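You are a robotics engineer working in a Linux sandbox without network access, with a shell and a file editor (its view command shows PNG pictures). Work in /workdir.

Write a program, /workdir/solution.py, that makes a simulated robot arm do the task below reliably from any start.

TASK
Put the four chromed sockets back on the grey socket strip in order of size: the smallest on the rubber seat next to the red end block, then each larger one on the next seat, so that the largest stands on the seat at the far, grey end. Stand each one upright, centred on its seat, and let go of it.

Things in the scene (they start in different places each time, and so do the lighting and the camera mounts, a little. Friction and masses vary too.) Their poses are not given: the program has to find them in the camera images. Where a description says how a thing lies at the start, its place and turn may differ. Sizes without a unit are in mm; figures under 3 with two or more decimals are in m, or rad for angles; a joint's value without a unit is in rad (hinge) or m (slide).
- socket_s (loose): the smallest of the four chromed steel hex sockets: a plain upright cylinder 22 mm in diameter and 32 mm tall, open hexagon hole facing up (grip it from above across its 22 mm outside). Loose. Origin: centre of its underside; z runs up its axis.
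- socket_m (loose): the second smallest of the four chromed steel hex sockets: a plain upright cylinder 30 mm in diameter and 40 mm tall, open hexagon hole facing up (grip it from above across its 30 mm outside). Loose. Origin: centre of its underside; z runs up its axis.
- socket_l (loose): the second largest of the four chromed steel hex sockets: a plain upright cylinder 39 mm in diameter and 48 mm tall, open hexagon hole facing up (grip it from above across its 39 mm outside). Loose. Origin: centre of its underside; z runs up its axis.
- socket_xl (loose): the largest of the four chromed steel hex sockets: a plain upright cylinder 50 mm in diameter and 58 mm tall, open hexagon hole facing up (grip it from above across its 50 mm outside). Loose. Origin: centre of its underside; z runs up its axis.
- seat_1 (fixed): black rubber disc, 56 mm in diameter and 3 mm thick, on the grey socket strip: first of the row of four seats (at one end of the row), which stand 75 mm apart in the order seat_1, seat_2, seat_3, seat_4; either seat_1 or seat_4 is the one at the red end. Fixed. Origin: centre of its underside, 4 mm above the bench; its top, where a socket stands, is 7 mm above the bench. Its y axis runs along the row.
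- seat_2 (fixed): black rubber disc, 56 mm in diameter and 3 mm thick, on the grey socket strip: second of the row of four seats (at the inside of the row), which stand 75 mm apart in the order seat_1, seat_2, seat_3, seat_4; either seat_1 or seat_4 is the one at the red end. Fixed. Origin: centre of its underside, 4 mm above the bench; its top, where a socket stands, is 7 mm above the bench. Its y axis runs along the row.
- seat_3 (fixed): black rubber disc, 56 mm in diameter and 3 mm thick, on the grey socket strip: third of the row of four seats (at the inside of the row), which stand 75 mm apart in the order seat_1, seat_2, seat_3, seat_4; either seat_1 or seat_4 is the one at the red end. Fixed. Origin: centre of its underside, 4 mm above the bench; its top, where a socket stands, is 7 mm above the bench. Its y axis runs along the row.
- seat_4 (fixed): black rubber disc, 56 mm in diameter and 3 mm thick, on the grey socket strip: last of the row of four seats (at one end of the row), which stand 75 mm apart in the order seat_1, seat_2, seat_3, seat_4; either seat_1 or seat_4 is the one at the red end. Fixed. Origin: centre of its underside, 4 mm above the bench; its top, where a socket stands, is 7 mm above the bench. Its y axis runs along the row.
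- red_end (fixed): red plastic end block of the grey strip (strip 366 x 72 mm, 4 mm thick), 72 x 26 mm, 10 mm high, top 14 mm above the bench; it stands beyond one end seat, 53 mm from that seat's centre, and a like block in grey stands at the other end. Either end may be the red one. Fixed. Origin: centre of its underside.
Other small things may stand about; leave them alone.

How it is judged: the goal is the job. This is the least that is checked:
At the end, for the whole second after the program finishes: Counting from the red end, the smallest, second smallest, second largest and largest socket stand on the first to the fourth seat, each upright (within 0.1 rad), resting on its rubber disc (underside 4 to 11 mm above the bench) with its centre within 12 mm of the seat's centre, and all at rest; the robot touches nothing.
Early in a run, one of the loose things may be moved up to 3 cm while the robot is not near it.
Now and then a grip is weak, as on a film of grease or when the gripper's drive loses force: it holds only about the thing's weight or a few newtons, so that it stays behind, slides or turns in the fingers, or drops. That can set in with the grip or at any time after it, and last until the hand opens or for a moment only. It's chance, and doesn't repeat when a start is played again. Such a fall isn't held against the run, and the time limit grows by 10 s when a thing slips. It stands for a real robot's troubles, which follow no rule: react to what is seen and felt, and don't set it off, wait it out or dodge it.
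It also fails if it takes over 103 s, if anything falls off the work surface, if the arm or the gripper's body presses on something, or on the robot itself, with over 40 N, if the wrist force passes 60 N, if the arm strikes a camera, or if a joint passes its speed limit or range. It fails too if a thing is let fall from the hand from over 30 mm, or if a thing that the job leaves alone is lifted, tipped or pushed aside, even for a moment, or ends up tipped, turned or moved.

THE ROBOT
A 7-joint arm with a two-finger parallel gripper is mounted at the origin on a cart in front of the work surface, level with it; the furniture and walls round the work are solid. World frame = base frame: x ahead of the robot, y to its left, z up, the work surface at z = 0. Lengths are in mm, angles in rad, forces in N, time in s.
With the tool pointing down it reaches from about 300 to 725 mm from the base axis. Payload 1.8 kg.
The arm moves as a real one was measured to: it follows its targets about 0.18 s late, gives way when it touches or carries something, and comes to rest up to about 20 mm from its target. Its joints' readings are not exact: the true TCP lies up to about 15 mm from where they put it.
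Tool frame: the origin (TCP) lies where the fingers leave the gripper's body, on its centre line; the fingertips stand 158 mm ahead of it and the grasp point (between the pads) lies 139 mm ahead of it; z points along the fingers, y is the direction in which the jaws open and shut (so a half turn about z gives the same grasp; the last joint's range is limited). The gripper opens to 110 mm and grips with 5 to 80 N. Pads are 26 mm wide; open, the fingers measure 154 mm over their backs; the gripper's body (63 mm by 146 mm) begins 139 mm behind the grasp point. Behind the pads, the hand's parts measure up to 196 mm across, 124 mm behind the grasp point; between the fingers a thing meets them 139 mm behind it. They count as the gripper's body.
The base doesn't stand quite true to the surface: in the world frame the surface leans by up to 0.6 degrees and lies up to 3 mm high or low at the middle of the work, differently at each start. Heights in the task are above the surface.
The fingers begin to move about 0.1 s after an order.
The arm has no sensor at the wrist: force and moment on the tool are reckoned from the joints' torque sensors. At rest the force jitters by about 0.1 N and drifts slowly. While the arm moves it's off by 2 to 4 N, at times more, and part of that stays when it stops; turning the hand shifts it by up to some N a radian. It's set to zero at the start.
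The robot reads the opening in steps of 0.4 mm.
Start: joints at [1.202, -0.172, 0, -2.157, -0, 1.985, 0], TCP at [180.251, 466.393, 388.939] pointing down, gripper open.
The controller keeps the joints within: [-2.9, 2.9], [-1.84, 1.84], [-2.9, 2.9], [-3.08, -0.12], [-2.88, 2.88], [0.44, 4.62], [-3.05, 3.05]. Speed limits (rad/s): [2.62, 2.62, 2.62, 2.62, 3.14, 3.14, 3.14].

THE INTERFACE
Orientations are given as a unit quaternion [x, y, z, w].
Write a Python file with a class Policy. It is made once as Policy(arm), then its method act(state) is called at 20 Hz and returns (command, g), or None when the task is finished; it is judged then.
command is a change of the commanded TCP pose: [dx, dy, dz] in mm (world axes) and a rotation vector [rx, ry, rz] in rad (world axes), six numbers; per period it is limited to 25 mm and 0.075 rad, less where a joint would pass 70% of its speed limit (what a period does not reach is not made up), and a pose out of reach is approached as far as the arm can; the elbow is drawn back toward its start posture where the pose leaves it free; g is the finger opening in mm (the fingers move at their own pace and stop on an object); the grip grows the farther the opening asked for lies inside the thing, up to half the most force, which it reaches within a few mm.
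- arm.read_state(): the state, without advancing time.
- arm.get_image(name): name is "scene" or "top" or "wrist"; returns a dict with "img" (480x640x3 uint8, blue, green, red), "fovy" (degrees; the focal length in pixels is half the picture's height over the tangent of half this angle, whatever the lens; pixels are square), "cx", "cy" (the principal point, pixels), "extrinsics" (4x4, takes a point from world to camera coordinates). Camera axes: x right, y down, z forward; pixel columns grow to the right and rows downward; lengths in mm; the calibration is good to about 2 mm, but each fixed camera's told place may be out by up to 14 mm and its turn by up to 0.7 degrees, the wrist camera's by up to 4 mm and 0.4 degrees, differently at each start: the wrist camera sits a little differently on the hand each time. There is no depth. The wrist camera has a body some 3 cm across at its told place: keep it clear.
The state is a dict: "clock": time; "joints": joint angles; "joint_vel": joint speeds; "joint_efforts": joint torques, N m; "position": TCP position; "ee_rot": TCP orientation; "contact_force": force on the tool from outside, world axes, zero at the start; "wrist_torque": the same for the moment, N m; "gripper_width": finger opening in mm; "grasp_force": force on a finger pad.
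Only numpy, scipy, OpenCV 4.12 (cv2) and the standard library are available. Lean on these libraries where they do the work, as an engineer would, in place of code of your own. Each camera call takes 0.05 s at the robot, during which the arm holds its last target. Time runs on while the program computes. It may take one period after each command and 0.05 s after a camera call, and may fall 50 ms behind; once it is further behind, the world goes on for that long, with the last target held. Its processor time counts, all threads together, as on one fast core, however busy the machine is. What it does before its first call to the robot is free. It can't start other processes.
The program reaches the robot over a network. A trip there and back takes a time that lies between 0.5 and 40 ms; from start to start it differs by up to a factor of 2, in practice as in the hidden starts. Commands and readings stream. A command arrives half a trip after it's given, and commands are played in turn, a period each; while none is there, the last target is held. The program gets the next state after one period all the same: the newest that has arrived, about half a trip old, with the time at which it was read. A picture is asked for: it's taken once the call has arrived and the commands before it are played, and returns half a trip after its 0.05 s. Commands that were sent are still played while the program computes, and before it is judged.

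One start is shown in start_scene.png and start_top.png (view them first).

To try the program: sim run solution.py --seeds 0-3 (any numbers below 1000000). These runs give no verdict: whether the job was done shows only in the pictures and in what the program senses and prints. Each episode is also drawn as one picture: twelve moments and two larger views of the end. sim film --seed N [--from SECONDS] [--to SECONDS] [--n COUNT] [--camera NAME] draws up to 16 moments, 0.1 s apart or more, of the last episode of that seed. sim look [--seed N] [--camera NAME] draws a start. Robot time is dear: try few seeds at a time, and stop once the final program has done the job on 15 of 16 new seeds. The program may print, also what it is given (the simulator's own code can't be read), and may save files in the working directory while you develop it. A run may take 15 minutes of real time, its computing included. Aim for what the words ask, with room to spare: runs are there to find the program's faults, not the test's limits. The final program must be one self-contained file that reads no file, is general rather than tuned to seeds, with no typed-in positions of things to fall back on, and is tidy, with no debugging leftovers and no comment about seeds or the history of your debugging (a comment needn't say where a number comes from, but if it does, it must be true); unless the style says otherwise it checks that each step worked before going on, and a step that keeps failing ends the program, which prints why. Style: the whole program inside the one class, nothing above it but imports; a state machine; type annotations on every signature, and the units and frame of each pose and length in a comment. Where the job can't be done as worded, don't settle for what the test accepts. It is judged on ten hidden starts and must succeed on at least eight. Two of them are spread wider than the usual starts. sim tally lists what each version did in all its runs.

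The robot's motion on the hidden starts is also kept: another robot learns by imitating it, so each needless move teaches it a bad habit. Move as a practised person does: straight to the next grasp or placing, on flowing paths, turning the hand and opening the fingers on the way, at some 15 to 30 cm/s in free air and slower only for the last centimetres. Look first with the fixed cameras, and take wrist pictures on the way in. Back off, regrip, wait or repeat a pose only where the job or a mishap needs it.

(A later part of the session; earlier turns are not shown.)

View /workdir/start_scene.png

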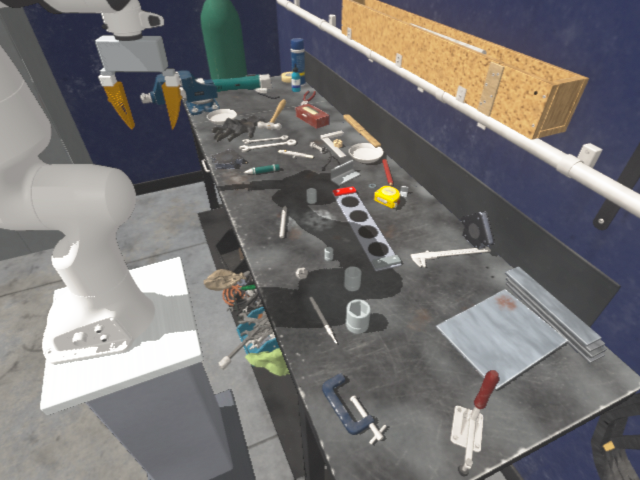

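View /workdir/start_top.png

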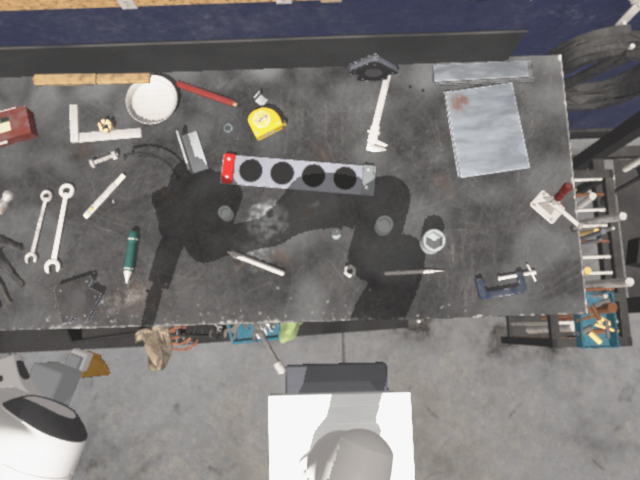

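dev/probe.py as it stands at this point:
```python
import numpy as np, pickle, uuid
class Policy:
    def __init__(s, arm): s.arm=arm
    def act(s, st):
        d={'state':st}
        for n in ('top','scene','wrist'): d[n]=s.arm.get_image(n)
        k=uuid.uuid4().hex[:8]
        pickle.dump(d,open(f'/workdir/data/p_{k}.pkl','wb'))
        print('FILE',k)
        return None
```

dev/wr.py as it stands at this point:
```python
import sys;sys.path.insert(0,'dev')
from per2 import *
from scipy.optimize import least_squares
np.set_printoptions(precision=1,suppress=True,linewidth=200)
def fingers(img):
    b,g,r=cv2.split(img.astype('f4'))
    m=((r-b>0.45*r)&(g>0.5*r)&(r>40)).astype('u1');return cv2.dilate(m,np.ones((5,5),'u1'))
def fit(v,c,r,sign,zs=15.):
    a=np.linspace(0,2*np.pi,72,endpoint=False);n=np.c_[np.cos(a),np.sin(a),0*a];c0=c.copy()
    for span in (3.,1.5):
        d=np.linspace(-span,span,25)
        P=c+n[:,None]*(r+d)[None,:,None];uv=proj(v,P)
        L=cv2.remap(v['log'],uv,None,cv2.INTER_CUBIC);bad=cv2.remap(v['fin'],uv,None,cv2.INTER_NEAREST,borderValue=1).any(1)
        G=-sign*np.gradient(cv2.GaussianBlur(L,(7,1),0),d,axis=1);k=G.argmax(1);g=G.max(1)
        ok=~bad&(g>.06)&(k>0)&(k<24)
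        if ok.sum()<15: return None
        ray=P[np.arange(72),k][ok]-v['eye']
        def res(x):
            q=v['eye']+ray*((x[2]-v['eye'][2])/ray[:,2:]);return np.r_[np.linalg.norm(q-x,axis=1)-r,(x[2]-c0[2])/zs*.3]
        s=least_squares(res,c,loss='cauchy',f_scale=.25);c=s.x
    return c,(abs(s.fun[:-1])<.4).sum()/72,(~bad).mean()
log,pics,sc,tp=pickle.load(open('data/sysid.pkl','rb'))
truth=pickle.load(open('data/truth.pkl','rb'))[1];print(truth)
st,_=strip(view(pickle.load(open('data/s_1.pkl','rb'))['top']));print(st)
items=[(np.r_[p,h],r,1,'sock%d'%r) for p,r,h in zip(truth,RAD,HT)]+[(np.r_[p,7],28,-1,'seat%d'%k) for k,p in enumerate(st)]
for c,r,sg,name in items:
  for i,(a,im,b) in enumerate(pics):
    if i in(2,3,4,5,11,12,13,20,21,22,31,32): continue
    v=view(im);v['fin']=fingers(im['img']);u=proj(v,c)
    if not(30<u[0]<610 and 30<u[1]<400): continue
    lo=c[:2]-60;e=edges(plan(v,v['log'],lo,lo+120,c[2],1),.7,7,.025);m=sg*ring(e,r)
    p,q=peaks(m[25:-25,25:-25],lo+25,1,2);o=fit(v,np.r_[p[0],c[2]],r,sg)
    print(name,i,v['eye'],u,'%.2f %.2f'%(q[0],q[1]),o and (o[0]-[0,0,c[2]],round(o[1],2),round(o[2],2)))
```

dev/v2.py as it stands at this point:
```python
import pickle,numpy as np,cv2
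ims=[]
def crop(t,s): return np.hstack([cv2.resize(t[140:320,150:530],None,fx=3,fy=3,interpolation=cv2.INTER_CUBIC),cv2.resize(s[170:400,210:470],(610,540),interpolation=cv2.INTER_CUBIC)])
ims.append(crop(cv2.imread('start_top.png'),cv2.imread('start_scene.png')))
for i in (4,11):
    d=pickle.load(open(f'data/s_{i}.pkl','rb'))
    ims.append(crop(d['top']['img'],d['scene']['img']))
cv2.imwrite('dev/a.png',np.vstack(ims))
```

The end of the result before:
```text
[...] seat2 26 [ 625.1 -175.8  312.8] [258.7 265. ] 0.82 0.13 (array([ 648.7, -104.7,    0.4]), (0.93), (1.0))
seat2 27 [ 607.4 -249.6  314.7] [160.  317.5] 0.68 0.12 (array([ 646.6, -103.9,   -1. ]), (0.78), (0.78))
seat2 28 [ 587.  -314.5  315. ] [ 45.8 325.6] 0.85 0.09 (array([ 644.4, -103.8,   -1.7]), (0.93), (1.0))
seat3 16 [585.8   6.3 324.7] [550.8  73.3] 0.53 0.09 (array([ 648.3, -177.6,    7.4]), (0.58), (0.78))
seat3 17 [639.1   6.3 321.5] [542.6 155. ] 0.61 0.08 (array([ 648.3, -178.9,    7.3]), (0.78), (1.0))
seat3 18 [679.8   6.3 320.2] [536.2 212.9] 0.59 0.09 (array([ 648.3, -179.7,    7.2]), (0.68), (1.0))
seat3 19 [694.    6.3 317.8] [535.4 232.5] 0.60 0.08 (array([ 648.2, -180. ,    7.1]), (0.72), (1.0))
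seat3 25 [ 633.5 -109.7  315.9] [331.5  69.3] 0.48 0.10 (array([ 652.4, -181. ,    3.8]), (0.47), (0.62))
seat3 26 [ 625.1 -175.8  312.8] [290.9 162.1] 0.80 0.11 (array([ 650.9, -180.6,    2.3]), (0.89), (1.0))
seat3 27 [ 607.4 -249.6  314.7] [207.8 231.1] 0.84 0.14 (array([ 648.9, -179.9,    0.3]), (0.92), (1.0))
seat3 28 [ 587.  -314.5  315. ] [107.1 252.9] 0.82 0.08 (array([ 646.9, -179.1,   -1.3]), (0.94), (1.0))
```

```bash
cd /workdir; cat > solution.py <<'E'
import itertools
from collections import deque
from types import SimpleNamespace
from typing import Any, Callable, Optional

import cv2
import numpy as np
from scipy.interpolate import BSpline
from scipy.optimize import least_squares
from scipy.spatial.transform import Rotation


class Policy:
    """Stands the four sockets on their seats, smallest first, counting from the red end.

    States: survey -> reach -> grip -> carry -> release -> reach ... -> leave -> done.
    A socket that is lost, or is not where it was expected, leads to search.

    Lengths are in mm, angles in rad, forces in N and times in s. The frames are:
      world  the base frame as the joint readings give it; the wrist camera reports in it
      map    the base frame as the top camera gives it (world = map + map_offset)
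      tool   origin at the TCP, z along the fingers, y along the jaws' travel
    The point that is steered is the "tip", midway between the fingertips. A socket's place
    is the centre of its underside, a seat's place the centre of its top.
    """

    # The things (mm; heights above the bench).
    NAMES = ("socket_s", "socket_m", "socket_l", "socket_xl")
    RADII = (11.0, 15.0, 19.5, 25.0)
    HEIGHTS = (32.0, 40.0, 48.0, 58.0)
    GRIP_HEIGHTS = (15.0, 18.0, 21.0, 25.0)  # of the tip, above a socket's underside
    SEAT_RADIUS = 28.0
    SEAT_THICKNESS = 3.0
    SEAT_TOP = 7.0
    SEAT_PITCH = 75.0
    RED_BEYOND = 53.0  # from the first seat's centre to the red block's
    LOW_THINGS = 16.0  # height of the end blocks and the small things lying about
    MAP_LOW = np.array([280.0, -520.0])  # corners of the bench area searched (map x, y)
    MAP_HIGH = np.array([790.0, 520.0])
    REACH = (370.0, 770.0)  # from the base axis: nearest for travel, farthest for a socket

    # The hand (mm, tool frame).
    TIP = np.array([0.0, 0.0, 158.0])
    TIP_CORNER = 10.3  # x of the fingertip corners on the camera's side
    PAD_HALF_WIDTH = 13.0
    FINGER_THICKNESS = 22.0
    GAP_TO_GRIP = 14.0  # between each pad and the socket on the way down
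    GAP_TO_RELEASE = 9.0
    SQUEEZE = 10.0  # how far inside the socket the opening is asked for

    # The motion (mm, rad, s, N).
    PERIOD = 0.05
    LAG = 0.17  # of the arm behind its target
    SPEED = 270.0
    ACCELERATION = 750.0
    TOUCH_SPEED = 35.0
    TURN_SPEED = 1.2
    TOUCH_FORCE = 5.0
    FORCE_LIMIT = 25.0
    FIRM_GRIP = 15.0
    CENTRED = 6.0  # a socket farther than this from its seat's centre is set again
    TRIES = 5  # mishaps allowed for each socket

    def __init__(self, arm: Any) -> None:
        cv2.setNumThreads(1)
        self.arm = arm
        self.state: Optional[Callable[[], None]] = self._survey
        self.entered = 0.0  # clock at which the state began
        self.job = 0  # index of the socket being worked on
        self.mishaps = [0] * 4
        self.seated = [False] * 4
        self.unchecked: Optional[int] = None  # socket let go of but not yet inspected
        self.sockets = np.zeros((4, 3))  # places (mm, world)
        self.sighted = [False] * 4  # whether the wrist camera has measured each socket
        self.seats = np.zeros((4, 3))  # places from the red end on (mm, world)
        self.strip_sighted = False
        self.map_offset = np.zeros(3)  # mm
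        self.map_seats = np.zeros((4, 3))  # mm, map
        self.clutter = np.zeros((0, 2))  # points on small things (mm, map)
        self.false_leads: list[np.ndarray] = []  # where no socket stood after all (mm, map)
        self.camera_shift = np.zeros(3)  # mm, wrist camera axes
        self.camera_mount = np.eye(4)  # tool to wrist camera (mm)
        self.held = np.zeros(3)  # centre of the held socket's rim (mm, tool)
        self.opening = 110.0  # mm

        self._sense(arm.read_state())
        self.target = self.tip.copy()  # where the tip should be now (mm, world)
        self.yaw = self.tip_yaw  # heading the tool's x axis should have now (world)
        self.sent = (self.tip.copy(), self._attitude(self.yaw))  # pose last ordered (tip, world)
        self.trim = np.zeros(6)  # added to the order against sag and friction (mm, rad; world)
        self.error = np.zeros(6)  # of the arm against its delayed target (mm, rad; world)
        self.history = deque([np.r_[self.clock, self.target, self.yaw]], maxlen=12)
        self.move: Optional[SimpleNamespace] = None

    def act(self, state: dict) -> Optional[tuple[np.ndarray, float]]:
        self._sense(state)
        self.state()
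        if self.state is None:
            return None
        self._advance()
        return self._servo(), self.opening

    # ------------------------------------------------------------------ states

    def _survey(self) -> None:
        """Finds the strip and the sockets with the fixed cameras."""
        top, scene = self._fixed_views()
        seats = self._find_strip(top)
        sockets = self._find_sockets(top, scene, range(4))
        if seats is None or sockets is None:
            self._mishap("the fixed cameras do not show the strip and the four sockets")
            return
        self.map_seats, self.seats, self.sockets = seats, seats.copy(), sockets
        self.clutter = self._find_clutter(top)
        self._calibrate_wrist_camera()
        self._start_reach()

    def _start_reach(self) -> None:
        k = self.job
        goal = self.sockets[k] + [0, 0, self.GRIP_HEIGHTS[k]]
        rim = self.sockets[k, 2] + self.HEIGHTS[k]
        self._plan(goal, self._choose_yaw(k, self.sockets[k], self.GAP_TO_GRIP),
                   free=self._fingers_free(), gate=rim + 8, cruise=rim + 68, hang=0.0)
        self.move.looks = [170.0, 105.0, 62.0]
        self._enter(self._reach)

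    def _reach(self) -> None:
        """Leaves the last socket and comes down round the next, measuring it on the way."""
        k, move = self.job, self.move
        if self.unchecked is not None:
            if self.tip[2] > move.path[0, 2] + 3 and not self._inspect():
                return
        elif self._look_due():
            move.seen = self._sight_socket(k)
            move.misses += not move.seen
        if self.tip[2] > move.free or move.left < move.gate_left:
            self.opening = 2 * (self.RADII[k] + self.GAP_TO_GRIP)
        if not move.cleared:
            move.cleared = move.seen and not move.looks and self._lined_up(5.0)
            if not move.seen and not move.looks and self._at_gate():
                if move.misses > 3:
                    self._start_search(f"{self.NAMES[k]} is not where it was expected")
                    return
                move.looks = [move.left]
        miss = self.tip - move.goal
        if self._blocked():
            self._start_search(f"the hand met something on the way to {self.NAMES[k]}")
        elif move.left < 1 and (np.abs(miss).max() < 2.0 or self.clock > move.arrived + 0.6):
            self.opening = 2 * self.RADII[k] - self.SQUEEZE
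            self._enter(self._grip)

    def _grip(self) -> None:
        """Closes the fingers and checks the width and the force."""
        k = self.job
        if abs(self.width - 2 * self.RADII[k]) < 3 and self.grip_force > self.FIRM_GRIP:
            self._start_carry()
        elif self.clock > self.entered + 0.9:
            self._start_search(f"no firm grip on {self.NAMES[k]}")

    def _start_carry(self) -> None:
        k = self.job
        hang = self.tip[2] - self.sockets[k, 2]
        self.held = self.TIP + [0, 0, hang - self.HEIGHTS[k]]
        bench = self.sockets[k, 2]
        self._plan(self.seats[k] + [0, 0, hang], self._choose_yaw(k, self.seats[k], self.GAP_TO_RELEASE),
                   free=bench + self.LOW_THINGS + hang, gate=self.seats[k, 2] + 12 + hang,
                   cruise=max(bench, self.seats[k, 2]) + 48 + hang, hang=hang)
        self.move.looks = [self.move.left - 45, 115.0, 60.0] if self.move.left > 200 else [115.0, 60.0]
        self.move.overrun = 12.0
        self.move.touch_base = self.force[2]
        self._enter(self._carry)

    def _carry(self) -> None:
        """Takes the socket to its seat and lowers it until the seat bears it."""
        k, move = self.job, self.move
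        if self.width < 2 * self.RADII[k] - self.SQUEEZE / 2:
            self.sockets[k, :2] = self.tip[:2]
            self._start_search(f"{self.NAMES[k]} slipped out of the fingers")
            return
        if self._look_due():
            view = self._wrist_view()
            self._sight_held(view, k)
            self._sight_seats(view, k)
            foot = self.held + [0, 0, self.HEIGHTS[k]] - self.TIP
            move.goal = self.seats[k] - self._attitude(move.yaw).apply(foot)
        if not move.cleared:
            move.cleared = self.strip_sighted and not move.looks and self._lined_up(3.5)
            if not self.strip_sighted and not move.looks and self._at_gate():
                move.looks = [move.left]
                self._mishap("the wrist camera does not show the strip")
        above = self.tip[2] - move.goal[2]
        if not move.cleared or above > 14:
            move.touch_base += 0.3 * (self.force[2] - move.touch_base)
        borne = move.cleared and self.force[2] - move.touch_base > self.TOUCH_FORCE
        if borne or (move.left < 0.5 - move.overrun and self.clock > move.arrived + 0.8):
            self.sockets[k] = self.seats[k]
            self.opening = 2 * (self.RADII[k] + self.GAP_TO_RELEASE)
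            self._stop()
            self._enter(self._release)

    def _release(self) -> None:
        """Waits for the fingers to come off the socket, then goes on to the next."""
        k = self.job
        if self.width > 2 * self.RADII[k] + 6:
            self.seated[k], self.unchecked = True, k
            self._next_job()
        elif self.clock > self.entered + 2:
            self._finish("the fingers do not open")

    def _next_job(self) -> None:
        if all(self.seated):
            self._plan_line(np.r_[self.target[:2], self._fingers_free() + 45])
            self._enter(self._leave)
        else:
            self.job = self.seated.index(False)
            self._start_reach()

    def _leave(self) -> None:
        """Lifts the hand clear of the last socket."""
        if self.unchecked is not None:
            if self.tip[2] > self.move.path[0, 2] + 3:
                self._inspect()
        elif self.move.left < 1 and self.clock > self.move.arrived + self.LAG:
            self._finish("all four sockets stand on their seats")

    def _inspect(self) -> bool:
        """Checks that the socket just let go of stands on its seat; if not, goes back for it."""
        k, self.unchecked = self.unchecked, None
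        view = self._wrist_view()
        place = self._locate_socket(view, k, self.sockets[k], 30.0, 2.0)
        if place is not None:
            self.sockets[k] = place
            off = np.linalg.norm((place - self.seats[k])[:2])
            print(f"{self.clock:5.1f} s  {self.NAMES[k]} stands {off:.1f} mm from its seat's centre")
            if off < self.CENTRED:
                return True
        self.job, self.seated[k] = k, False
        self._start_search(f"{self.NAMES[k]} does not stand centred on its seat")
        return False

    def _start_search(self, reason: str) -> None:
        self._stop()
        self.opening = max(self.opening, 2 * (self.RADII[self.job] + self.GAP_TO_RELEASE))
        self._plan_line(np.r_[self.target[:2], self.map_offset[2] + 130])
        self._enter(self._search)
        self._mishap(reason)

    def _search(self) -> None:
        k = self.job
        if self.move.left < 1:
            place = self._locate_socket(self._wrist_view(), k, self.sockets[k], 150.0, 5.0)
            if place is None:
                self._mishap(f"{self.NAMES[k]} is not in sight")
            else:
                self.sockets[k] = place
                self._start_reach()

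    def _enter(self, state: Callable[[], None]) -> None:
        self.state, self.entered = state, self.clock

    def _mishap(self, reason: str) -> None:
        """Reports a step that failed, and ends the program once too many have."""
        print(f"{self.clock:5.1f} s  {reason}")
        self.mishaps[self.job] += 1
        if self.mishaps[self.job] > self.TRIES:
            self._finish(f"giving up: {reason}")

    def _finish(self, reason: str) -> None:
        print(f"{self.clock:5.1f} s  {reason}")
        self.state = None

    # ------------------------------------------------------------------ motion

    def _sense(self, state: dict) -> None:
        self.clock = state["clock"]
        self.rotation = Rotation.from_quat(state["ee_rot"])  # tool to world
        self.tip = state["position"] + self.rotation.apply(self.TIP)  # mm, world
        heading = self.rotation.apply([1, 0, 0])
        self.tip_yaw = np.arctan2(heading[1], heading[0])
        self.force = np.asarray(state["contact_force"])  # N, world
        self.width = state["gripper_width"]  # mm
        self.grip_force = state["grasp_force"]  # N

    @staticmethod
    def _attitude(yaw: float) -> Rotation:
        """Tool to world, for fingers pointing down and the tool's x axis heading along yaw."""
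        return Rotation.from_euler("xz", [np.pi, yaw])

    def _fingers_free(self) -> float:
        """Height (mm, world) to which the tip must rise before it may move sideways."""
        near = np.linalg.norm(self.sockets[:, :2] - self.target[:2], axis=1) < 45
        return max([self.target[2], *(self.sockets[:, 2] + self.HEIGHTS + 6)[near]])

    def _choose_yaw(self, k: int, place: np.ndarray, gap: float) -> float:
        """The least turn that keeps the fingers, open round socket k at place (mm, world), clear."""
        bearing = np.arctan2(place[1], place[0])
        yaws = bearing + np.linspace(-1.6, 1.6, 65)
        middle = self.RADII[k] + gap + self.FINGER_THICKNESS / 2

        def distances(points: np.ndarray) -> np.ndarray:
            """From each point (mm, world) to the nearer finger's footprint, for each yaw."""
            x, y = (points[:, :2] - place[:2]).T[:, :, None]
            across = np.abs(x * np.cos(yaws) + y * np.sin(yaws)) - self.PAD_HALF_WIDTH
            along = np.abs(np.abs(y * np.cos(yaws) - x * np.sin(yaws)) - middle) - self.FINGER_THICKNESS / 2
            return np.hypot(np.maximum(across, 0), np.maximum(along, 0))

        others = np.arange(4) != k
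        room = distances(self.sockets[others]) - np.array(self.RADII)[others, None]
        cost = np.abs(yaws - self.yaw) + 0.6 * (yaws - bearing) ** 2
        cost += 0.5 * np.maximum(12 - room, 0).sum(axis=0)
        clutter = self.clutter + self.map_offset[:2]
        clutter = clutter[np.linalg.norm(clutter - place[:2], axis=1) < 90]
        cost += 0.08 * np.clip(1 - distances(clutter) / 8, 0, 1).sum(axis=0)
        return float(yaws[cost.argmin()])

    def _plan(self, goal: np.ndarray, yaw: float, free: float, gate: float, cruise: float, hang: float) -> None:
        """Starts an arch to goal: straight up to free, across at cruise, straight down through gate.

        All are places or heights of the tip (mm, world); a load hangs hang mm below it. The
        arch is raised until it clears the other sockets. The tip stops at gate until cleared.
        """
        start = self.target
        span = max(np.linalg.norm(goal[:2] - start[:2]), 1.0)
        bend = min(70.0 / span, 0.5)
        others = np.arange(4) != self.job
        tops = (self.sockets[:, 2] + self.HEIGHTS + hang + 14)[others]
        reaches = np.array(self.RADII)[others] + self.RADII[self.job] + (20 if hang else 45)
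        for extra in np.arange(0.0, 100.0, 8.0):
            level = cruise + extra if span > 20 else max(free, gate + 15)
            rise = max(level, free + 25, start[2]) if span > 20 else level
            corners = [(0, start[2]), (0, min(max(free, start[2]) + extra, rise)), (0, rise),
                       (bend, rise), (0.5, (rise + level) / 2), (1 - bend, level), (1, level),
                       (1, gate + 14 + extra if span > 20 else gate), (1, goal[2])]
            points = np.array([[*(start[:2] + f * (goal[:2] - start[:2])), z] for f, z in corners])
            radius = np.linalg.norm(points[4, :2])
            points[4, :2] *= max(self.REACH[0] / radius, 1.0) if span > 300 else 1.0
            knots = np.r_[0, 0, 0, np.linspace(0, 1, len(points) - 2), 1, 1, 1]
            path = BSpline(knots, points, 3)(np.linspace(0, 1, 150))
            apart = np.linalg.norm(path[:, None, :2] - self.sockets[others, :2], axis=2)
            limits = np.minimum(reaches, np.minimum(apart[0], apart[-1]) - 4)
            if not ((apart < limits) & (path[:, 2:] < tops)).any():
                break
        self._follow(path, yaw)
        self.move.free = free
        self.move.gate_left = gate - goal[2]
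        self.move.cleared = False

    def _plan_line(self, goal: np.ndarray) -> None:
        """Starts a straight move of the tip to goal (mm, world)."""
        self._follow(np.linspace(self.target, goal, 20), self.yaw)

    def _follow(self, path: np.ndarray, yaw: float) -> None:
        """Starts the tip along path (mm, world), turning the hand to yaw on the way."""
        arc = np.r_[0, np.cumsum(np.linalg.norm(np.diff(path, axis=0), axis=1))]
        self.move = SimpleNamespace(
            path=path, arc=arc, left=arc[-1], speed=0.0,  # left: mm of path still to go
            goal=path[-1].copy(),  # may be corrected under way
            shift=np.zeros(3), shift_speed=np.zeros(3),  # the part of that correction made so far
            yaw=yaw, yaw_speed=0.0,
            yaw_limit=np.clip(abs(yaw - self.yaw) * self.SPEED / max(arc[-1] - 100, 50), 0.4, self.TURN_SPEED),
            free=-np.inf, gate_left=0.0, cleared=True,
            overrun=0.0,  # mm the tip may go on below the goal, feeling for contact
            looks=[],  # values of left at which wrist pictures are taken
            seen=False, misses=0, arrived=np.inf, spare=0.0, force=self.force.copy())

    def _stop(self) -> None:
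        """Drops the move and holds the tip where it is."""
        self.move = None
        self.target = self.tip.copy()
        self.history = deque([np.r_[self.clock, self.target, self.yaw]], maxlen=12)

    def _look_due(self) -> bool:
        move = self.move
        due = bool(move.looks) and move.left <= move.looks[0]
        move.looks = [mark for mark in move.looks if mark < move.left]
        return due

    def _lined_up(self, tolerance: float) -> bool:
        """Whether the tip is set to pass the gate within tolerance (mm) of the goal's vertical."""
        move = self.move
        off = self.target[:2] - self.error[:2] - move.goal[:2]
        return np.linalg.norm(off) < tolerance and abs(self.yaw - move.yaw) < 0.1

    def _at_gate(self) -> bool:
        return self.move.left < self.move.gate_left + 2 and np.linalg.norm(self.tip - self.target) < 8

    def _blocked(self) -> bool:
        return np.linalg.norm(self.force - self.move.force) > self.FORCE_LIMIT

    @staticmethod
    def _ease(gap: Any, speed: Any, top: float, acceleration: float, dt: float) -> Any:
        """The next velocity with which to close gap smoothly (any unit, scalar or vector)."""
        size = max(np.linalg.norm(gap), 1e-9)
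        change = gap / size * min(top, np.sqrt(acceleration * size), 8 * size) - speed
        return speed + change * min(1.0, acceleration * dt / max(np.linalg.norm(change), 1e-9))

    def _advance(self) -> None:
        """Moves the target one period along the path."""
        move, dt = self.move, self.PERIOD
        if move is None:
            return
        limits = [self.SPEED, move.speed + self.ACCELERATION * dt]
        if not move.cleared:
            limits.append(self._braking(move.left - move.gate_left))
        if move.overrun:
            limits.append(np.hypot(self.TOUCH_SPEED, 0.7 * self._braking(move.left - 6)))
        else:
            limits.append(0.75 * self._braking(move.left) + 8)
        move.speed = min(limits)
        move.left = max(move.left - move.speed * dt, -move.overrun)
        if move.left < 1 - move.overrun:
            move.arrived = min(move.arrived, self.clock)
        move.shift_speed = self._ease(move.goal - move.path[-1] - move.shift, move.shift_speed, 130.0, 700.0, dt)
        move.shift += move.shift_speed * dt
        along = [np.interp(move.arc[-1] - move.left, move.arc, axis) for axis in move.path.T]
        self.target = along + move.shift + [0, 0, min(move.left, 0)]
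        if self.target[2] > move.free or move.yaw_speed:
            move.yaw_speed = self._ease(move.yaw - self.yaw, move.yaw_speed, move.yaw_limit, 5.0, dt)
            self.yaw += move.yaw_speed * dt

    def _braking(self, distance: float) -> float:
        """The speed (mm/s) from which the tip can stop within distance (mm)."""
        step = self.ACCELERATION * self.PERIOD
        return np.sqrt(2 * self.ACCELERATION * max(distance, 0) + step ** 2) - step

    def _servo(self) -> np.ndarray:
        """The command (mm, rad; world) that sends the arm after the target, trimmed by feedback."""
        past = np.array(self.history)
        due = [np.interp(self.clock - self.LAG, past[:, 0], column) for column in past.T[1:]]
        self.error = np.r_[due[:3] - self.tip, (self._attitude(due[3]) * self.rotation.inv()).as_rotvec()]
        self.history.append(np.r_[self.clock + self.PERIOD, self.target, self.yaw])
        error = np.clip(self.error, *np.outer([-1, 1], [6, 6, 6, 0.02, 0.02, 0.02]))
        if self.move is not None and self.state != self._grip:
            gain = np.array([3.0, 3.0, 3.0, 1.5, 1.5, 1.0]) / (1 + self.move.speed / 150)
            if self.move.left < 0:
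                gain[2] = 0.0
            self.trim = np.clip(self.trim + gain * error * self.PERIOD, *np.outer([-1, 1], [25, 25, 25, 0.06, 0.06, 0.06]))
        tip = self.target + self.trim[:3] + 0.5 * error[:3]
        attitude = Rotation.from_rotvec(self.trim[3:]) * self._attitude(self.yaw)

        last_tip, last_attitude = self.sent
        turn = (attitude * last_attitude.inv()).as_rotvec()
        turn *= min(1.0, 0.074 / max(np.linalg.norm(turn), 1e-9))
        attitude = Rotation.from_rotvec(turn) * last_attitude
        swing = attitude.apply(self.TIP) - last_attitude.apply(self.TIP)
        step = tip - last_tip - swing
        step *= min(1.0, 24.5 / max(np.linalg.norm(step), 1e-9))
        self.sent = (last_tip + step + swing, attitude)
        return np.r_[step, turn]

    # ------------------------------------------------------------------ pictures

    def _view(self, name: str) -> SimpleNamespace:
        """A picture with its calibration."""
        shot = self.arm.get_image(name)
        image = shot["img"]
        focal = image.shape[0] / 2 / np.tan(np.radians(shot["fovy"]) / 2)
        grey = cv2.cvtColor(image, cv2.COLOR_BGR2GRAY).astype(np.float32)
        return SimpleNamespace(
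            image=image, grey=grey, log=cv2.log(grey + 20),
            lens=np.array([[focal, 0, shot["cx"]], [0, focal, shot["cy"]], [0, 0, 1]]),
            pose=np.array(shot["extrinsics"]),  # world (map, for a fixed camera) to camera, mm
            hidden=np.zeros(grey.shape, np.uint8))

    @staticmethod
    def _eye(view: SimpleNamespace) -> np.ndarray:
        """The camera's place (mm, in the view's frame)."""
        return -view.pose[:3, :3].T @ view.pose[:3, 3]

    @staticmethod
    def _project(view: SimpleNamespace, points: np.ndarray) -> np.ndarray:
        """Pixels of points (mm, in the view's frame)."""
        rays = (points @ view.pose[:3, :3].T + view.pose[:3, 3]) @ view.lens.T
        return (rays[..., :2] / rays[..., 2:]).astype(np.float32)

    @staticmethod
    def _flatten(view: SimpleNamespace, layer: np.ndarray, low: np.ndarray, high: np.ndarray,
                 z: float, cell: float) -> np.ndarray:
        """A layer of the view, redrawn on the plane at height z from low to high (mm) in cells."""
        plane = np.array([[cell, 0, low[0]], [0, cell, low[1]], [0, 0, z], [0, 0, 1]])
        return cv2.warpPerspective(layer, view.lens @ view.pose[:3] @ plane, tuple(((high - low) / cell).astype(int)),
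                                   flags=cv2.INTER_LINEAR | cv2.WARP_INVERSE_MAP, borderMode=cv2.BORDER_REPLICATE)

    @staticmethod
    def _edges(layer: np.ndarray, floor: float = 0.025) -> np.ndarray:
        """Gradients scaled by the strongest one near by, so that light and shadow count alike."""
        smooth = cv2.GaussianBlur(layer, (0, 0), 0.6)
        dx, dy = cv2.Sobel(smooth, -1, 1, 0, scale=1 / 8), cv2.Sobel(smooth, -1, 0, 1, scale=1 / 8)
        scale = cv2.dilate(cv2.magnitude(dx, dy), np.ones((7, 7), np.uint8)) + floor
        return np.array([dx / scale, dy / scale])

    @staticmethod
    def _ring(edges: np.ndarray, radius: float) -> np.ndarray:
        """For each cell, how well a bright disc of radius (cells) centred there fits, -1 to 1."""
        y, x = np.mgrid[-int(radius) - 2:int(radius) + 3, -int(radius) - 2:int(radius) + 3]
        distance = np.hypot(x, y) + 1e-6
        weight = np.clip(1 - np.abs(distance - radius), 0, 1)
        weight /= -weight.sum() * distance
        return sum(cv2.filter2D(part, -1, (weight * axis).astype(np.float32)) for part, axis in zip(edges, (x, y)))

    @staticmethod
    def _peaks(score: np.ndarray, count: int) -> np.ndarray:
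        """The cells (column, row) of the highest local maxima, best first."""
        rows, columns = np.nonzero(score == cv2.dilate(score, np.ones((9, 9), np.uint8)))
        return np.c_[columns, rows][np.argsort(-score[rows, columns])[:count]]

    # ------------------------------------------------------------------ fixed cameras

    def _fixed_views(self) -> tuple[SimpleNamespace, SimpleNamespace]:
        """Top and scene pictures, the scene camera brought into the map frame by the bench's texture."""
        top, scene = self._view("top"), self._view("scene")
        cell, layers = 2.5, []
        for view in (top, scene):
            flat = self._flatten(view, view.log, self.MAP_LOW, self.MAP_HIGH, 1.0, cell)
            detail = cv2.GaussianBlur(flat, (0, 0), 1) - cv2.blur(flat, (31, 31))
            layers.append((128 + 127 * np.tanh(6 * detail)).astype(np.uint8))
        here = cv2.goodFeaturesToTrack(layers[0], 200, 0.01, 12)
        there, tracked, _ = cv2.calcOpticalFlowPyrLK(*layers, here, None)
        here, there = (np.insert(cells[tracked > 0] * cell + self.MAP_LOW, 2, 1.0, axis=1) for cells in (here, there))
        if len(here) > 20:
            found, turn, shift, _ = cv2.solvePnPRansac(here, self._project(scene, there), scene.lens, None,
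                                                       reprojectionError=1.0)
            if found:
                scene.pose[:3] = np.c_[cv2.Rodrigues(turn)[0], shift]
        return top, scene

    def _match_strip(self, view: SimpleNamespace, low: np.ndarray, high: np.ndarray, z: float,
                     firsts: Optional[np.ndarray], headings: np.ndarray) -> tuple[np.ndarray, float]:
        """The best row of seats (mm, view's frame) beside a red block, and its score.

        It is sought between low and high at height z, starting from one of firsts (or from any
        dark disc) and running along one of headings (unit vectors).
        """
        cell = 2.0
        dark = -self._ring(self._edges(self._flatten(view, view.log, low, high, z, cell)), self.SEAT_RADIUS / cell)
        _, green, red = cv2.split(self._flatten(view, view.image, low, high, z + 7, cell).astype(np.float32))
        redness = cv2.blur(np.clip(4 * (red - green) / (red + 20) - 1, 0, 1), (7, 7))
        if firsts is None:
            firsts = self._peaks(dark, 6) * cell + low

        def sample(layer: np.ndarray, along: float) -> np.ndarray:
            cells = (firsts[:, None] + along * headings - low) / cell
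            return cv2.remap(layer, cells.astype(np.float32), None, cv2.INTER_LINEAR)

        steps = self.SEAT_PITCH * np.arange(4)
        score = sum(sample(dark, along) for along in steps) + sample(redness, -self.RED_BEYOND)
        first, heading = np.unravel_index(score.argmax(), score.shape)
        return np.insert(firsts[first] + steps[:, None] * headings[heading], 2, z, axis=1), score.max()

    def _find_strip(self, top: SimpleNamespace) -> Optional[np.ndarray]:
        """The seats' places (mm, map), from the red end on."""
        angles = np.radians(np.arange(0, 360, 0.5))
        seats, score = self._match_strip(top, self.MAP_LOW, self.MAP_HIGH, self.SEAT_TOP, None,
                                         np.c_[np.cos(angles), np.sin(angles)])
        return seats if score > 2.5 else None

    def _outline_support(self, view: SimpleNamespace, edges: np.ndarray, k: int, place: np.ndarray) -> float:
        """How well the outline of socket k standing near place (mm, view's frame) fits the edges."""
        radius, height = self.RADII[k], self.HEIGHTS[k]
        toward = self._eye(view) - place
        angles = np.arctan2(toward[1], toward[0]) + np.linspace(-np.pi / 2, 3 * np.pi / 2, 24, endpoint=False)
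        outward = np.c_[np.cos(angles), np.sin(angles), np.zeros(24)]
        up = np.array([0.0, 0.0, 1.0])
        flanks = [radius * outward[i] + z * up for i in (0, 12) for z in np.linspace(0.1, 0.9, 7) * height]
        points = np.vstack([radius * outward + height * up, radius * outward[:13], flanks])
        tangents = np.vstack([np.cross(up, outward), np.cross(up, outward[:13]), [up] * 14])
        tangents = self._project(view, place + points + tangents) - self._project(view, place + points)
        tx, ty = (tangents / np.linalg.norm(tangents, axis=1, keepdims=True)).T
        nudges = np.mgrid[-4:5, -4:5, 0:1].reshape(3, -1).T
        pixels = self._project(view, place + nudges[:, None] + points)
        dx, dy = (cv2.remap(part, pixels, None, cv2.INTER_LINEAR) for part in edges)
        return float((np.abs(dx * ty - dy * tx) - np.abs(dx * tx + dy * ty)).mean(axis=1).max())

    def _find_sockets(self, top: SimpleNamespace, scene: SimpleNamespace, wanted: Any) -> Optional[np.ndarray]:
        """Places (mm, map) of the wanted sockets, by their rims from above and outlines from aside."""
        cell, leads = 1.5, []
        scene_edges = self._edges(scene.log, 0.04)
        for k in wanted:
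            radius = self.RADII[k] / cell
            above, aside = (self._edges(self._flatten(view, view.log, self.MAP_LOW, self.MAP_HIGH, self.HEIGHTS[k], cell))
                            for view in (top, scene))
            rims = self._ring(above, radius - 0.3) + 0.5 * cv2.dilate(self._ring(aside, radius), None)
            rims -= 0.4 * self._ring(above, 0.65 * radius)
            if k == 1:  # a nut is as wide as this socket, but has a narrow bore
                rims += np.minimum(self._ring(above, 0.42 * radius), 0)
            found = []
            for column, row in self._peaks(rims, 14):
                place = np.r_[self.MAP_LOW + cell * np.array([column, row]), 0.0]
                if np.linalg.norm(place) < self.REACH[1] and all(
                        np.linalg.norm((place - lead)[:2]) > 20 for lead in self.false_leads):
                    found.append((rims[row, column] + 1.5 * self._outline_support(scene, scene_edges, k, place), place))
            leads.append(sorted(found, key=lambda lead: -lead[0])[:4])
        choices = [choice for choice in itertools.product(*leads) if all(
            np.linalg.norm(a[1] - b[1]) > 25 for a, b in itertools.combinations(choice, 2))]
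        if not choices:
            return None
        self.leads = leads
        return np.array([place for _, place in max(choices, key=lambda choice: sum(score for score, _ in choice))])

    def _find_clutter(self, top: SimpleNamespace) -> np.ndarray:
        """Points (mm, map) on bright, narrow things other than the sockets and the strip."""
        cell = 4.0
        flat = self._flatten(top, top.log, self.MAP_LOW, self.MAP_HIGH, 6.0, cell)
        rows, columns = np.nonzero(cv2.morphologyEx(flat, cv2.MORPH_TOPHAT, np.ones((7, 7), np.uint8)) > 0.45)
        points = np.c_[columns, rows] * cell + self.MAP_LOW
        eye = self._eye(top)
        rims = eye + (self.sockets - eye) * (eye[2] / (eye[2] - np.array(self.HEIGHTS)))[:, None]
        known = np.vstack([self.sockets, rims, self.seats])[:, :2]
        radii = np.r_[self.RADII, self.RADII, [54.0] * 4] + 4
        return points[(np.linalg.norm(points[:, None] - known, axis=2) > radii).all(axis=1)]

    # ------------------------------------------------------------------ wrist camera

    @staticmethod
    def _finger_mask(image: np.ndarray) -> np.ndarray:
        return cv2.inRange(cv2.cvtColor(image, cv2.COLOR_BGR2HSV), (10, 110, 35), (28, 255, 255))

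    def _calibrate_wrist_camera(self) -> None:
        """Corrects the wrist camera's told place by where it shows the fingertips."""
        view = self._view("wrist")
        self._sense(self.arm.read_state())
        tool = np.eye(4)
        tool[:3] = np.c_[self.rotation.as_matrix(), self.tip - self.rotation.apply(self.TIP)]
        view.pose = view.pose @ tool
        corners = self.TIP + [[self.TIP_CORNER, side * self.width / 2, 0] for side in (-1, 1)]
        fingers = cv2.morphologyEx(self._finger_mask(view.image), cv2.MORPH_OPEN, np.ones((2, 2), np.uint8), anchor=(0, 0))
        fingers = self._finger_mask(view.image) > 0
        seen = []
        for side, (u, v) in zip((-1, 1), self._project(view, corners).astype(int)):
            patch = fingers[v - 20:v + 30, u - 20:u + 21][:, ::-side]
            _, labels, stats, _ = cv2.connectedComponentsWithStats(patch.astype(np.uint8))
            if len(stats) < 2:
                break
            patch = labels == 1 + stats[1:, cv2.CC_STAT_AREA].argmax()
            top = patch.any(axis=1).argmax()
            inner = np.median(20.5 - patch[top + 4:top + 16, ::-1].argmax(axis=1))
            seen.append([u - side * inner, v - 20.5 + top, 1])
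        if len(seen) == 2:
            rays = np.array(seen) @ np.linalg.inv(view.lens).T
            shift = rays.mean(axis=0) * self.width / np.linalg.norm(rays[1] - rays[0])
            shift -= view.pose[:3] @ np.r_[corners.mean(axis=0), 1]
            if np.linalg.norm(shift) < 8:
                self.camera_shift = shift
        self.camera_mount = view.pose
        self.camera_mount[:3, 3] += self.camera_shift

    def _wrist_view(self) -> SimpleNamespace:
        view = self._view("wrist")
        view.pose[:3, 3] += self.camera_shift
        view.hidden = cv2.dilate(self._finger_mask(view.image), np.ones((5, 5), np.uint8))
        return view

    def _fit_circle(self, view: SimpleNamespace, centre: np.ndarray, radius: float, slack: float,
                    dark: bool = False) -> tuple[np.ndarray, float, float]:
        """Fits a level circle to the edge near centre (mm, view's frame), its size giving its height.

        slack (mm) says how far that height may be out. A dark circle is a seat, whose outline on
        the camera's side is its lower edge. Returns the centre, and the shares of the circle
        that fit and that are in sight.
        """
        angles = np.linspace(0, 2 * np.pi, 72, endpoint=False)
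        outward = np.c_[np.cos(angles), np.sin(angles), np.zeros(72)]
        eye, expected = self._eye(view), centre[2]
        drops = self.SEAT_THICKNESS * dark * (outward @ (eye - centre) > radius)
        for span in (3.0, 1.5):
            offsets = np.linspace(-span, span, 25)
            points = centre + outward[:, None] * (radius + offsets)[:, None] - drops[:, None, None] * [0, 0, 1]
            pixels = self._project(view, points)
            shown = ~cv2.remap(view.hidden, pixels, None, cv2.INTER_NEAREST, borderValue=1).any(axis=1)
            grey = cv2.GaussianBlur(cv2.remap(view.grey, pixels, None, cv2.INTER_CUBIC), (7, 1), 0)
            slopes = np.gradient(grey, offsets, axis=1) * (1 if dark else -1)
            steepest = slopes.argmax(axis=1)
            edge = shown & (slopes.max(axis=1) > 0.06 * (grey.mean(axis=1) + 20)) & (steepest > 0) & (steepest < 24)
            if edge.sum() < 12:
                return centre, 0.0, shown.mean()
            rays = points[np.arange(72), steepest][edge] - eye

            def misfit(guess: np.ndarray) -> np.ndarray:
                hits = eye[:2] + rays[:, :2] * ((guess[2] - drops[edge] - eye[2]) / rays[:, 2])[:, None]
                return np.r_[np.linalg.norm(hits - guess[:2], axis=1) - radius, np.full(16, 0.25 * (guess[2] - expected) / slack)]

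            fit = least_squares(misfit, centre, loss="cauchy", f_scale=0.25, ftol=1e-3, max_nfev=12)
            centre = fit.x
        return centre, (np.abs(fit.fun[:-16]) < 0.4).sum() / 72, shown.mean()

    def _locate_socket(self, view: SimpleNamespace, k: int, guess: np.ndarray, spread: float,
                       slack: float) -> Optional[np.ndarray]:
        """The place of socket k (mm, view's frame), if it stands within spread (mm) of guess."""
        cell, radius, z = 1.0, self.RADII[k], guess[2] + self.HEIGHTS[k]
        margin = int(radius) + 4
        low, high = guess[:2] - spread - margin, guess[:2] + spread + margin
        edges = self._edges(self._flatten(view, view.log, low, high, z, cell))
        edges *= self._flatten(view, view.hidden, low, high, z, cell) == 0
        rims = self._ring(edges, radius / cell)[margin:-margin, margin:-margin]
        for column, row in self._peaks(rims, 2):
            if rims[row, column] > 0.2:
                start = np.r_[low + cell * (margin + np.array([column, row])), z]
                centre, fitting, shown = self._fit_circle(view, start, radius, slack)
                if fitting > max(0.35, 0.55 * shown):
                    return centre - [0, 0, self.HEIGHTS[k]]
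        return None

    def _sight_socket(self, k: int) -> bool:
        """Measures socket k and its neighbours with the wrist camera, and steers the reach there."""
        view, move = self._wrist_view(), self.move
        first = not (any(self.sighted) or self.strip_sighted)
        place = self._locate_socket(view, k, self.sockets[k], 70.0 if first else 48.0, 12.0 if first else 4.0)
        if place is None:
            return move.seen
        change = place - self.sockets[k]
        if first:
            self._set_map_offset(change)
        self.sockets[k], self.sighted[k] = place, True
        move.goal = place + [0, 0, self.GRIP_HEIGHTS[k]]
        return True

    def _set_map_offset(self, offset: np.ndarray) -> None:
        """Moves all that only the fixed cameras have seen, for a new map_offset (mm)."""
        self.sockets[~np.array(self.sighted)] += offset - self.map_offset
        self.map_offset = offset
        if not self.strip_sighted:
            self.seats = self.map_seats + offset

    def _sight_held(self, view: SimpleNamespace, k: int) -> None:
        """Measures how socket k sits in the fingers, and marks it as hiding what lies behind it."""
        upturned = np.diag([1.0, -1.0, -1.0])  # the tool frame turned over, so that z is up
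        local = SimpleNamespace(**vars(view))
        local.pose = self.camera_mount.copy()
        local.pose[:3, :3] = local.pose[:3, :3] @ upturned
        place = self._locate_socket(local, k, upturned @ self.held - [0, 0, self.HEIGHTS[k]], 10.0, 5.0)
        if place is not None:
            self.held = upturned @ (place + [0, 0, self.HEIGHTS[k]])
        angles = np.linspace(0, 2 * np.pi, 24)
        rim = upturned @ self.held + (self.RADII[k] + 1) * np.c_[np.cos(angles), np.sin(angles), 0 * angles]
        outline = self._project(local, np.vstack([rim, rim - [0, 0, self.HEIGHTS[k]]]))
        cv2.fillConvexPoly(view.hidden, cv2.convexHull(outline.astype(np.int32)), 255)

    def _sight_seats(self, view: SimpleNamespace, k: int) -> None:
        """Corrects the seats' places by seat k or, where it is hidden, by a free one beside it."""
        seats = self.seats
        if not self.strip_sighted:
            firsts = seats[0, :2] + np.mgrid[-60:61:2, -60:61:2].reshape(2, -1).T
            heading = (seats[1:2] - seats[0])[:, :2] / self.SEAT_PITCH
            seats, score = self._match_strip(view, seats[:, :2].min(axis=0) - 120, seats[:, :2].max(axis=0) + 120,
                                             seats[0, 2], firsts, heading)
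            if score < 1.4:
                return
        changes, weights = [], []
        for j in (k, k + 1):
            if j < 4:
                centre, fitting, shown = self._fit_circle(view, seats[j], self.SEAT_RADIUS, 3.0, dark=True)
                if fitting > max(0.3, 0.6 * shown):
                    changes.append(centre - seats[j])
                    weights.append(fitting ** 2 * (3 if j == k else 1))
        if changes:
            self.seats, self.strip_sighted = seats + np.average(changes, axis=0, weights=weights), True
            self._set_map_offset(self.seats[k] - self.map_seats[k])
E
cat > dev/wrap.py <<'E'

import pickle as _pk, uuid as _uu, time as _tm
class _Arm:
    def __init__(s,arm): s.arm=arm; s.pics=[]; s.pol=None
    def read_state(s): return s.arm.read_state()
    def get_image(s,n):
        im=s.arm.get_image(n);p=s.pol
        s.pics.append(dict(name=n,shot=im,clock=p.clock,state=p.state.__name__,job=p.job,sockets=p.sockets.copy(),seats=p.seats.copy(),held=p.held.copy(),left=p.move.left if p.move else 0));return im
_Base=Policy
class Policy(_Base):
    def __init__(s,arm):
        s._a=_Arm(arm);s._a.pol=s;s._log=[];s._fits=[];super().__init__(s._a)
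    def _fit_circle(s,view,centre,radius,slack,dark=False):
        o=super()._fit_circle(view,centre,radius,slack,dark);s._fits.append((len(s._a.pics)-1,radius,centre.copy(),*o,view.pose.copy(),view.lens));return o
    def _dump(s):
        k=_uu.uuid4().hex[:8];print('FILE',k)
        _pk.dump(dict(log=s._log,pics=s._a.pics,fits=s._fits,shift=s.camera_shift,mount=s.camera_mount),open(f'/workdir/data/p_{k}.pkl','wb'))
    def act(s,st):
        t=_tm.process_time()
        try: o=super().act(st)
        except Exception:
            import traceback;print(traceback.format_exc());o=None
        m=s.move
        s._log.append(dict(st=st,state=s.state.__name__ if s.state else None,job=s.job,tip=s.tip,target=s.target.copy(),yaw=s.yaw,err=s.error.copy(),trim=s.trim.copy(),goal=m.goal.copy() if m else s.target.copy(),left=m.left if m else 0,cleared=m.cleared if m else 0,cpu=_tm.process_time()-t,npics=len(s._a.pics),g=s.opening,held=s.held.copy()))
        if o is None or s.clock>100: s._dump();return None
        return o
E
cat > dev/run.sh <<'E'
#!/bin/bash
# usage: run.sh seeds [extra file appended to the wrapper]
cd /workdir; cat solution.py dev/wrap.py $2 > dev/logged.py
sim run dev/logged.py --seeds $1 | tee /tmp/o.txt | grep -v FILE
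awk '/^seed [0-9]*:/{s=$2; sub(":","",s)} /FILE/{print "mv data/p_"$2".pkl data/r_"s".pkl"}' /tmp/o.txt | sh
E
chmod +x dev/run.sh
cat > dev/offline.py <<'E'
import sys,pickle,time,glob,numpy as np,cv2;sys.path.insert(0,'.')
from solution import Policy
np.set_printoptions(precision=1,suppress=True)
truth=pickle.load(open('data/truth.pkl','rb'));s0=pickle.load(open('data/s_0.pkl','rb'))
class A:
    def __init__(s,d): s.d=d
    def read_state(s): return s.d.get('state',s0['state'])
    def get_image(s,n): return s.d.get(n,s0[n])
for i in truth:
    a=A(pickle.load(open(f'data/s_{i}.pkl','rb')));p=Policy(a);t=time.process_time();p.act(a.read_state());t=time.process_time()-t
    d=np.linalg.norm(p.sockets[:,:2]-truth[i],axis=1)
    mg=[]
    for k,L in enumerate(p.leads):
        b=[l[0] for l in L if np.allclose(l[1],p.sockets[k])][0];o=[l[0] for l in L if np.linalg.norm(p.sockets-l[1],axis=1).min()>25]+[0]
        mg.append('%.2f/%.2f'%(b,o[0])+('!' if b-o[0]<.4 else ' '))
    if i<16 or d.max()>6 or '!' in ''.join(mg): print(i,'%.2f'%t,d,*mg,p.camera_shift if i<16 else '',p.sockets[0] if d.max()>6 else '')
E
python3 dev/offline.py
```

```text
0 0.32 [1.1 1.4 1.1 0.7] 1.53/0.73  1.63/0.61  1.76/0.00  1.90/0.62  [ 1.1  1.1 -2.2] 
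1 0.30 [0.7 1.1 0.7 2.2] 1.73/0.75  1.86/0.62  2.18/0.75  1.68/0.58  [-2.6  0.6 -1.7] 
2 0.33 [1.1 1.1 1.1 1.1] 1.41/0.79  1.86/0.59  1.85/0.00  1.79/0.54  [ 1.   1.2 -0.6] 
3 0.34 [1.1 0.7 1.1 0.7] 1.32/0.78  1.64/0.00  1.75/0.00  1.89/0.57  [ 0.2 -1.  -2.7] 
4 0.34 [1.1 1.1 0.7 0.7] 0.93/0.89! 1.96/0.93  1.66/0.69  1.91/0.73  [ 0.1 -2.9 -0.1] 
5 0.34 [1.4 0.7 1.1 1.1] 1.37/0.00  1.55/0.00  1.82/0.00  1.86/0.58  [ 1.1 -4.5 -2.2] 
6 0.33 [1.4 1.4 1.4 1.1] 1.70/0.74  1.98/0.00  1.77/0.67  1.64/0.63  [ 1.1 -0.3 -4.8] 
7 0.33 [1.1 1.1 1.1 0.7] 1.39/0.96  1.59/0.66  1.74/0.72  1.73/0.63  [-0.7 -0.5 -3.3] 
8 0.33 [1.1 0.7 0.7 0.7] 1.54/0.74  1.65/0.00  1.66/0.00  1.94/0.60  [-0.9  0.1 -2.2] 
9 0.33 [1.1 1.4 0.7 1.1] 1.49/0.82  1.59/0.71  1.86/0.62  1.82/0.62  [ 1.  -1.4 -6.4] 
10 0.33 [1.1 1.1 0.7 0.7] 1.58/0.81  1.52/0.00  2.04/0.66  1.83/0.54  [-2.7  0.3  1. ] 
11 0.32 [0.7 1.4 0.7 1.1] 1.77/0.85  1.73/0.76  1.64/0.69  2.07/0.63  [2.  1.5 1. ] 
12 0.33 [1.4 1.1 0.7 0.7] 1.76/0.94  1.52/0.64  1.81/0.73  1.41/0.62  [-0.5 -1.8 -4.3] 
13 0.33 [0.7 0.7 0.7 0.7] 1.64/0.73  1.74/0.00  2.13/0.00  1.81/0.60  [ 2.3 -1.  -3.3] 
14 0.32 [0.7 1.1 0.7 0.7] 1.91/0.00  1.81/0.00  1.62/0.00  1.80/0.72  [ 1.1  0.3 -2.2] 
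15 0.32 [1.1 1.4 1.1 0.7] 1.21/0.71  1.94/0.00  1.79/0.00  1.73/0.66  [-3.8 -0.8 -5.3] 
109 0.33 [1.1 0.7 0.7 1.1] 0.94/0.66! 1.59/0.00  1.99/0.00  1.62/0.58   
138 0.32 [0.7 9.9 1.1 1.1] 1.58/0.85  1.73/0.00  1.77/0.69  1.39/0.65   [ 395.5 -278.5    0. ]
145 0.31 [ 1.4  1.1  0.7 11.9] 1.90/0.80  1.37/0.00  1.76/0.00  1.72/0.61   [ 398.5 -251.5    0. ]
```

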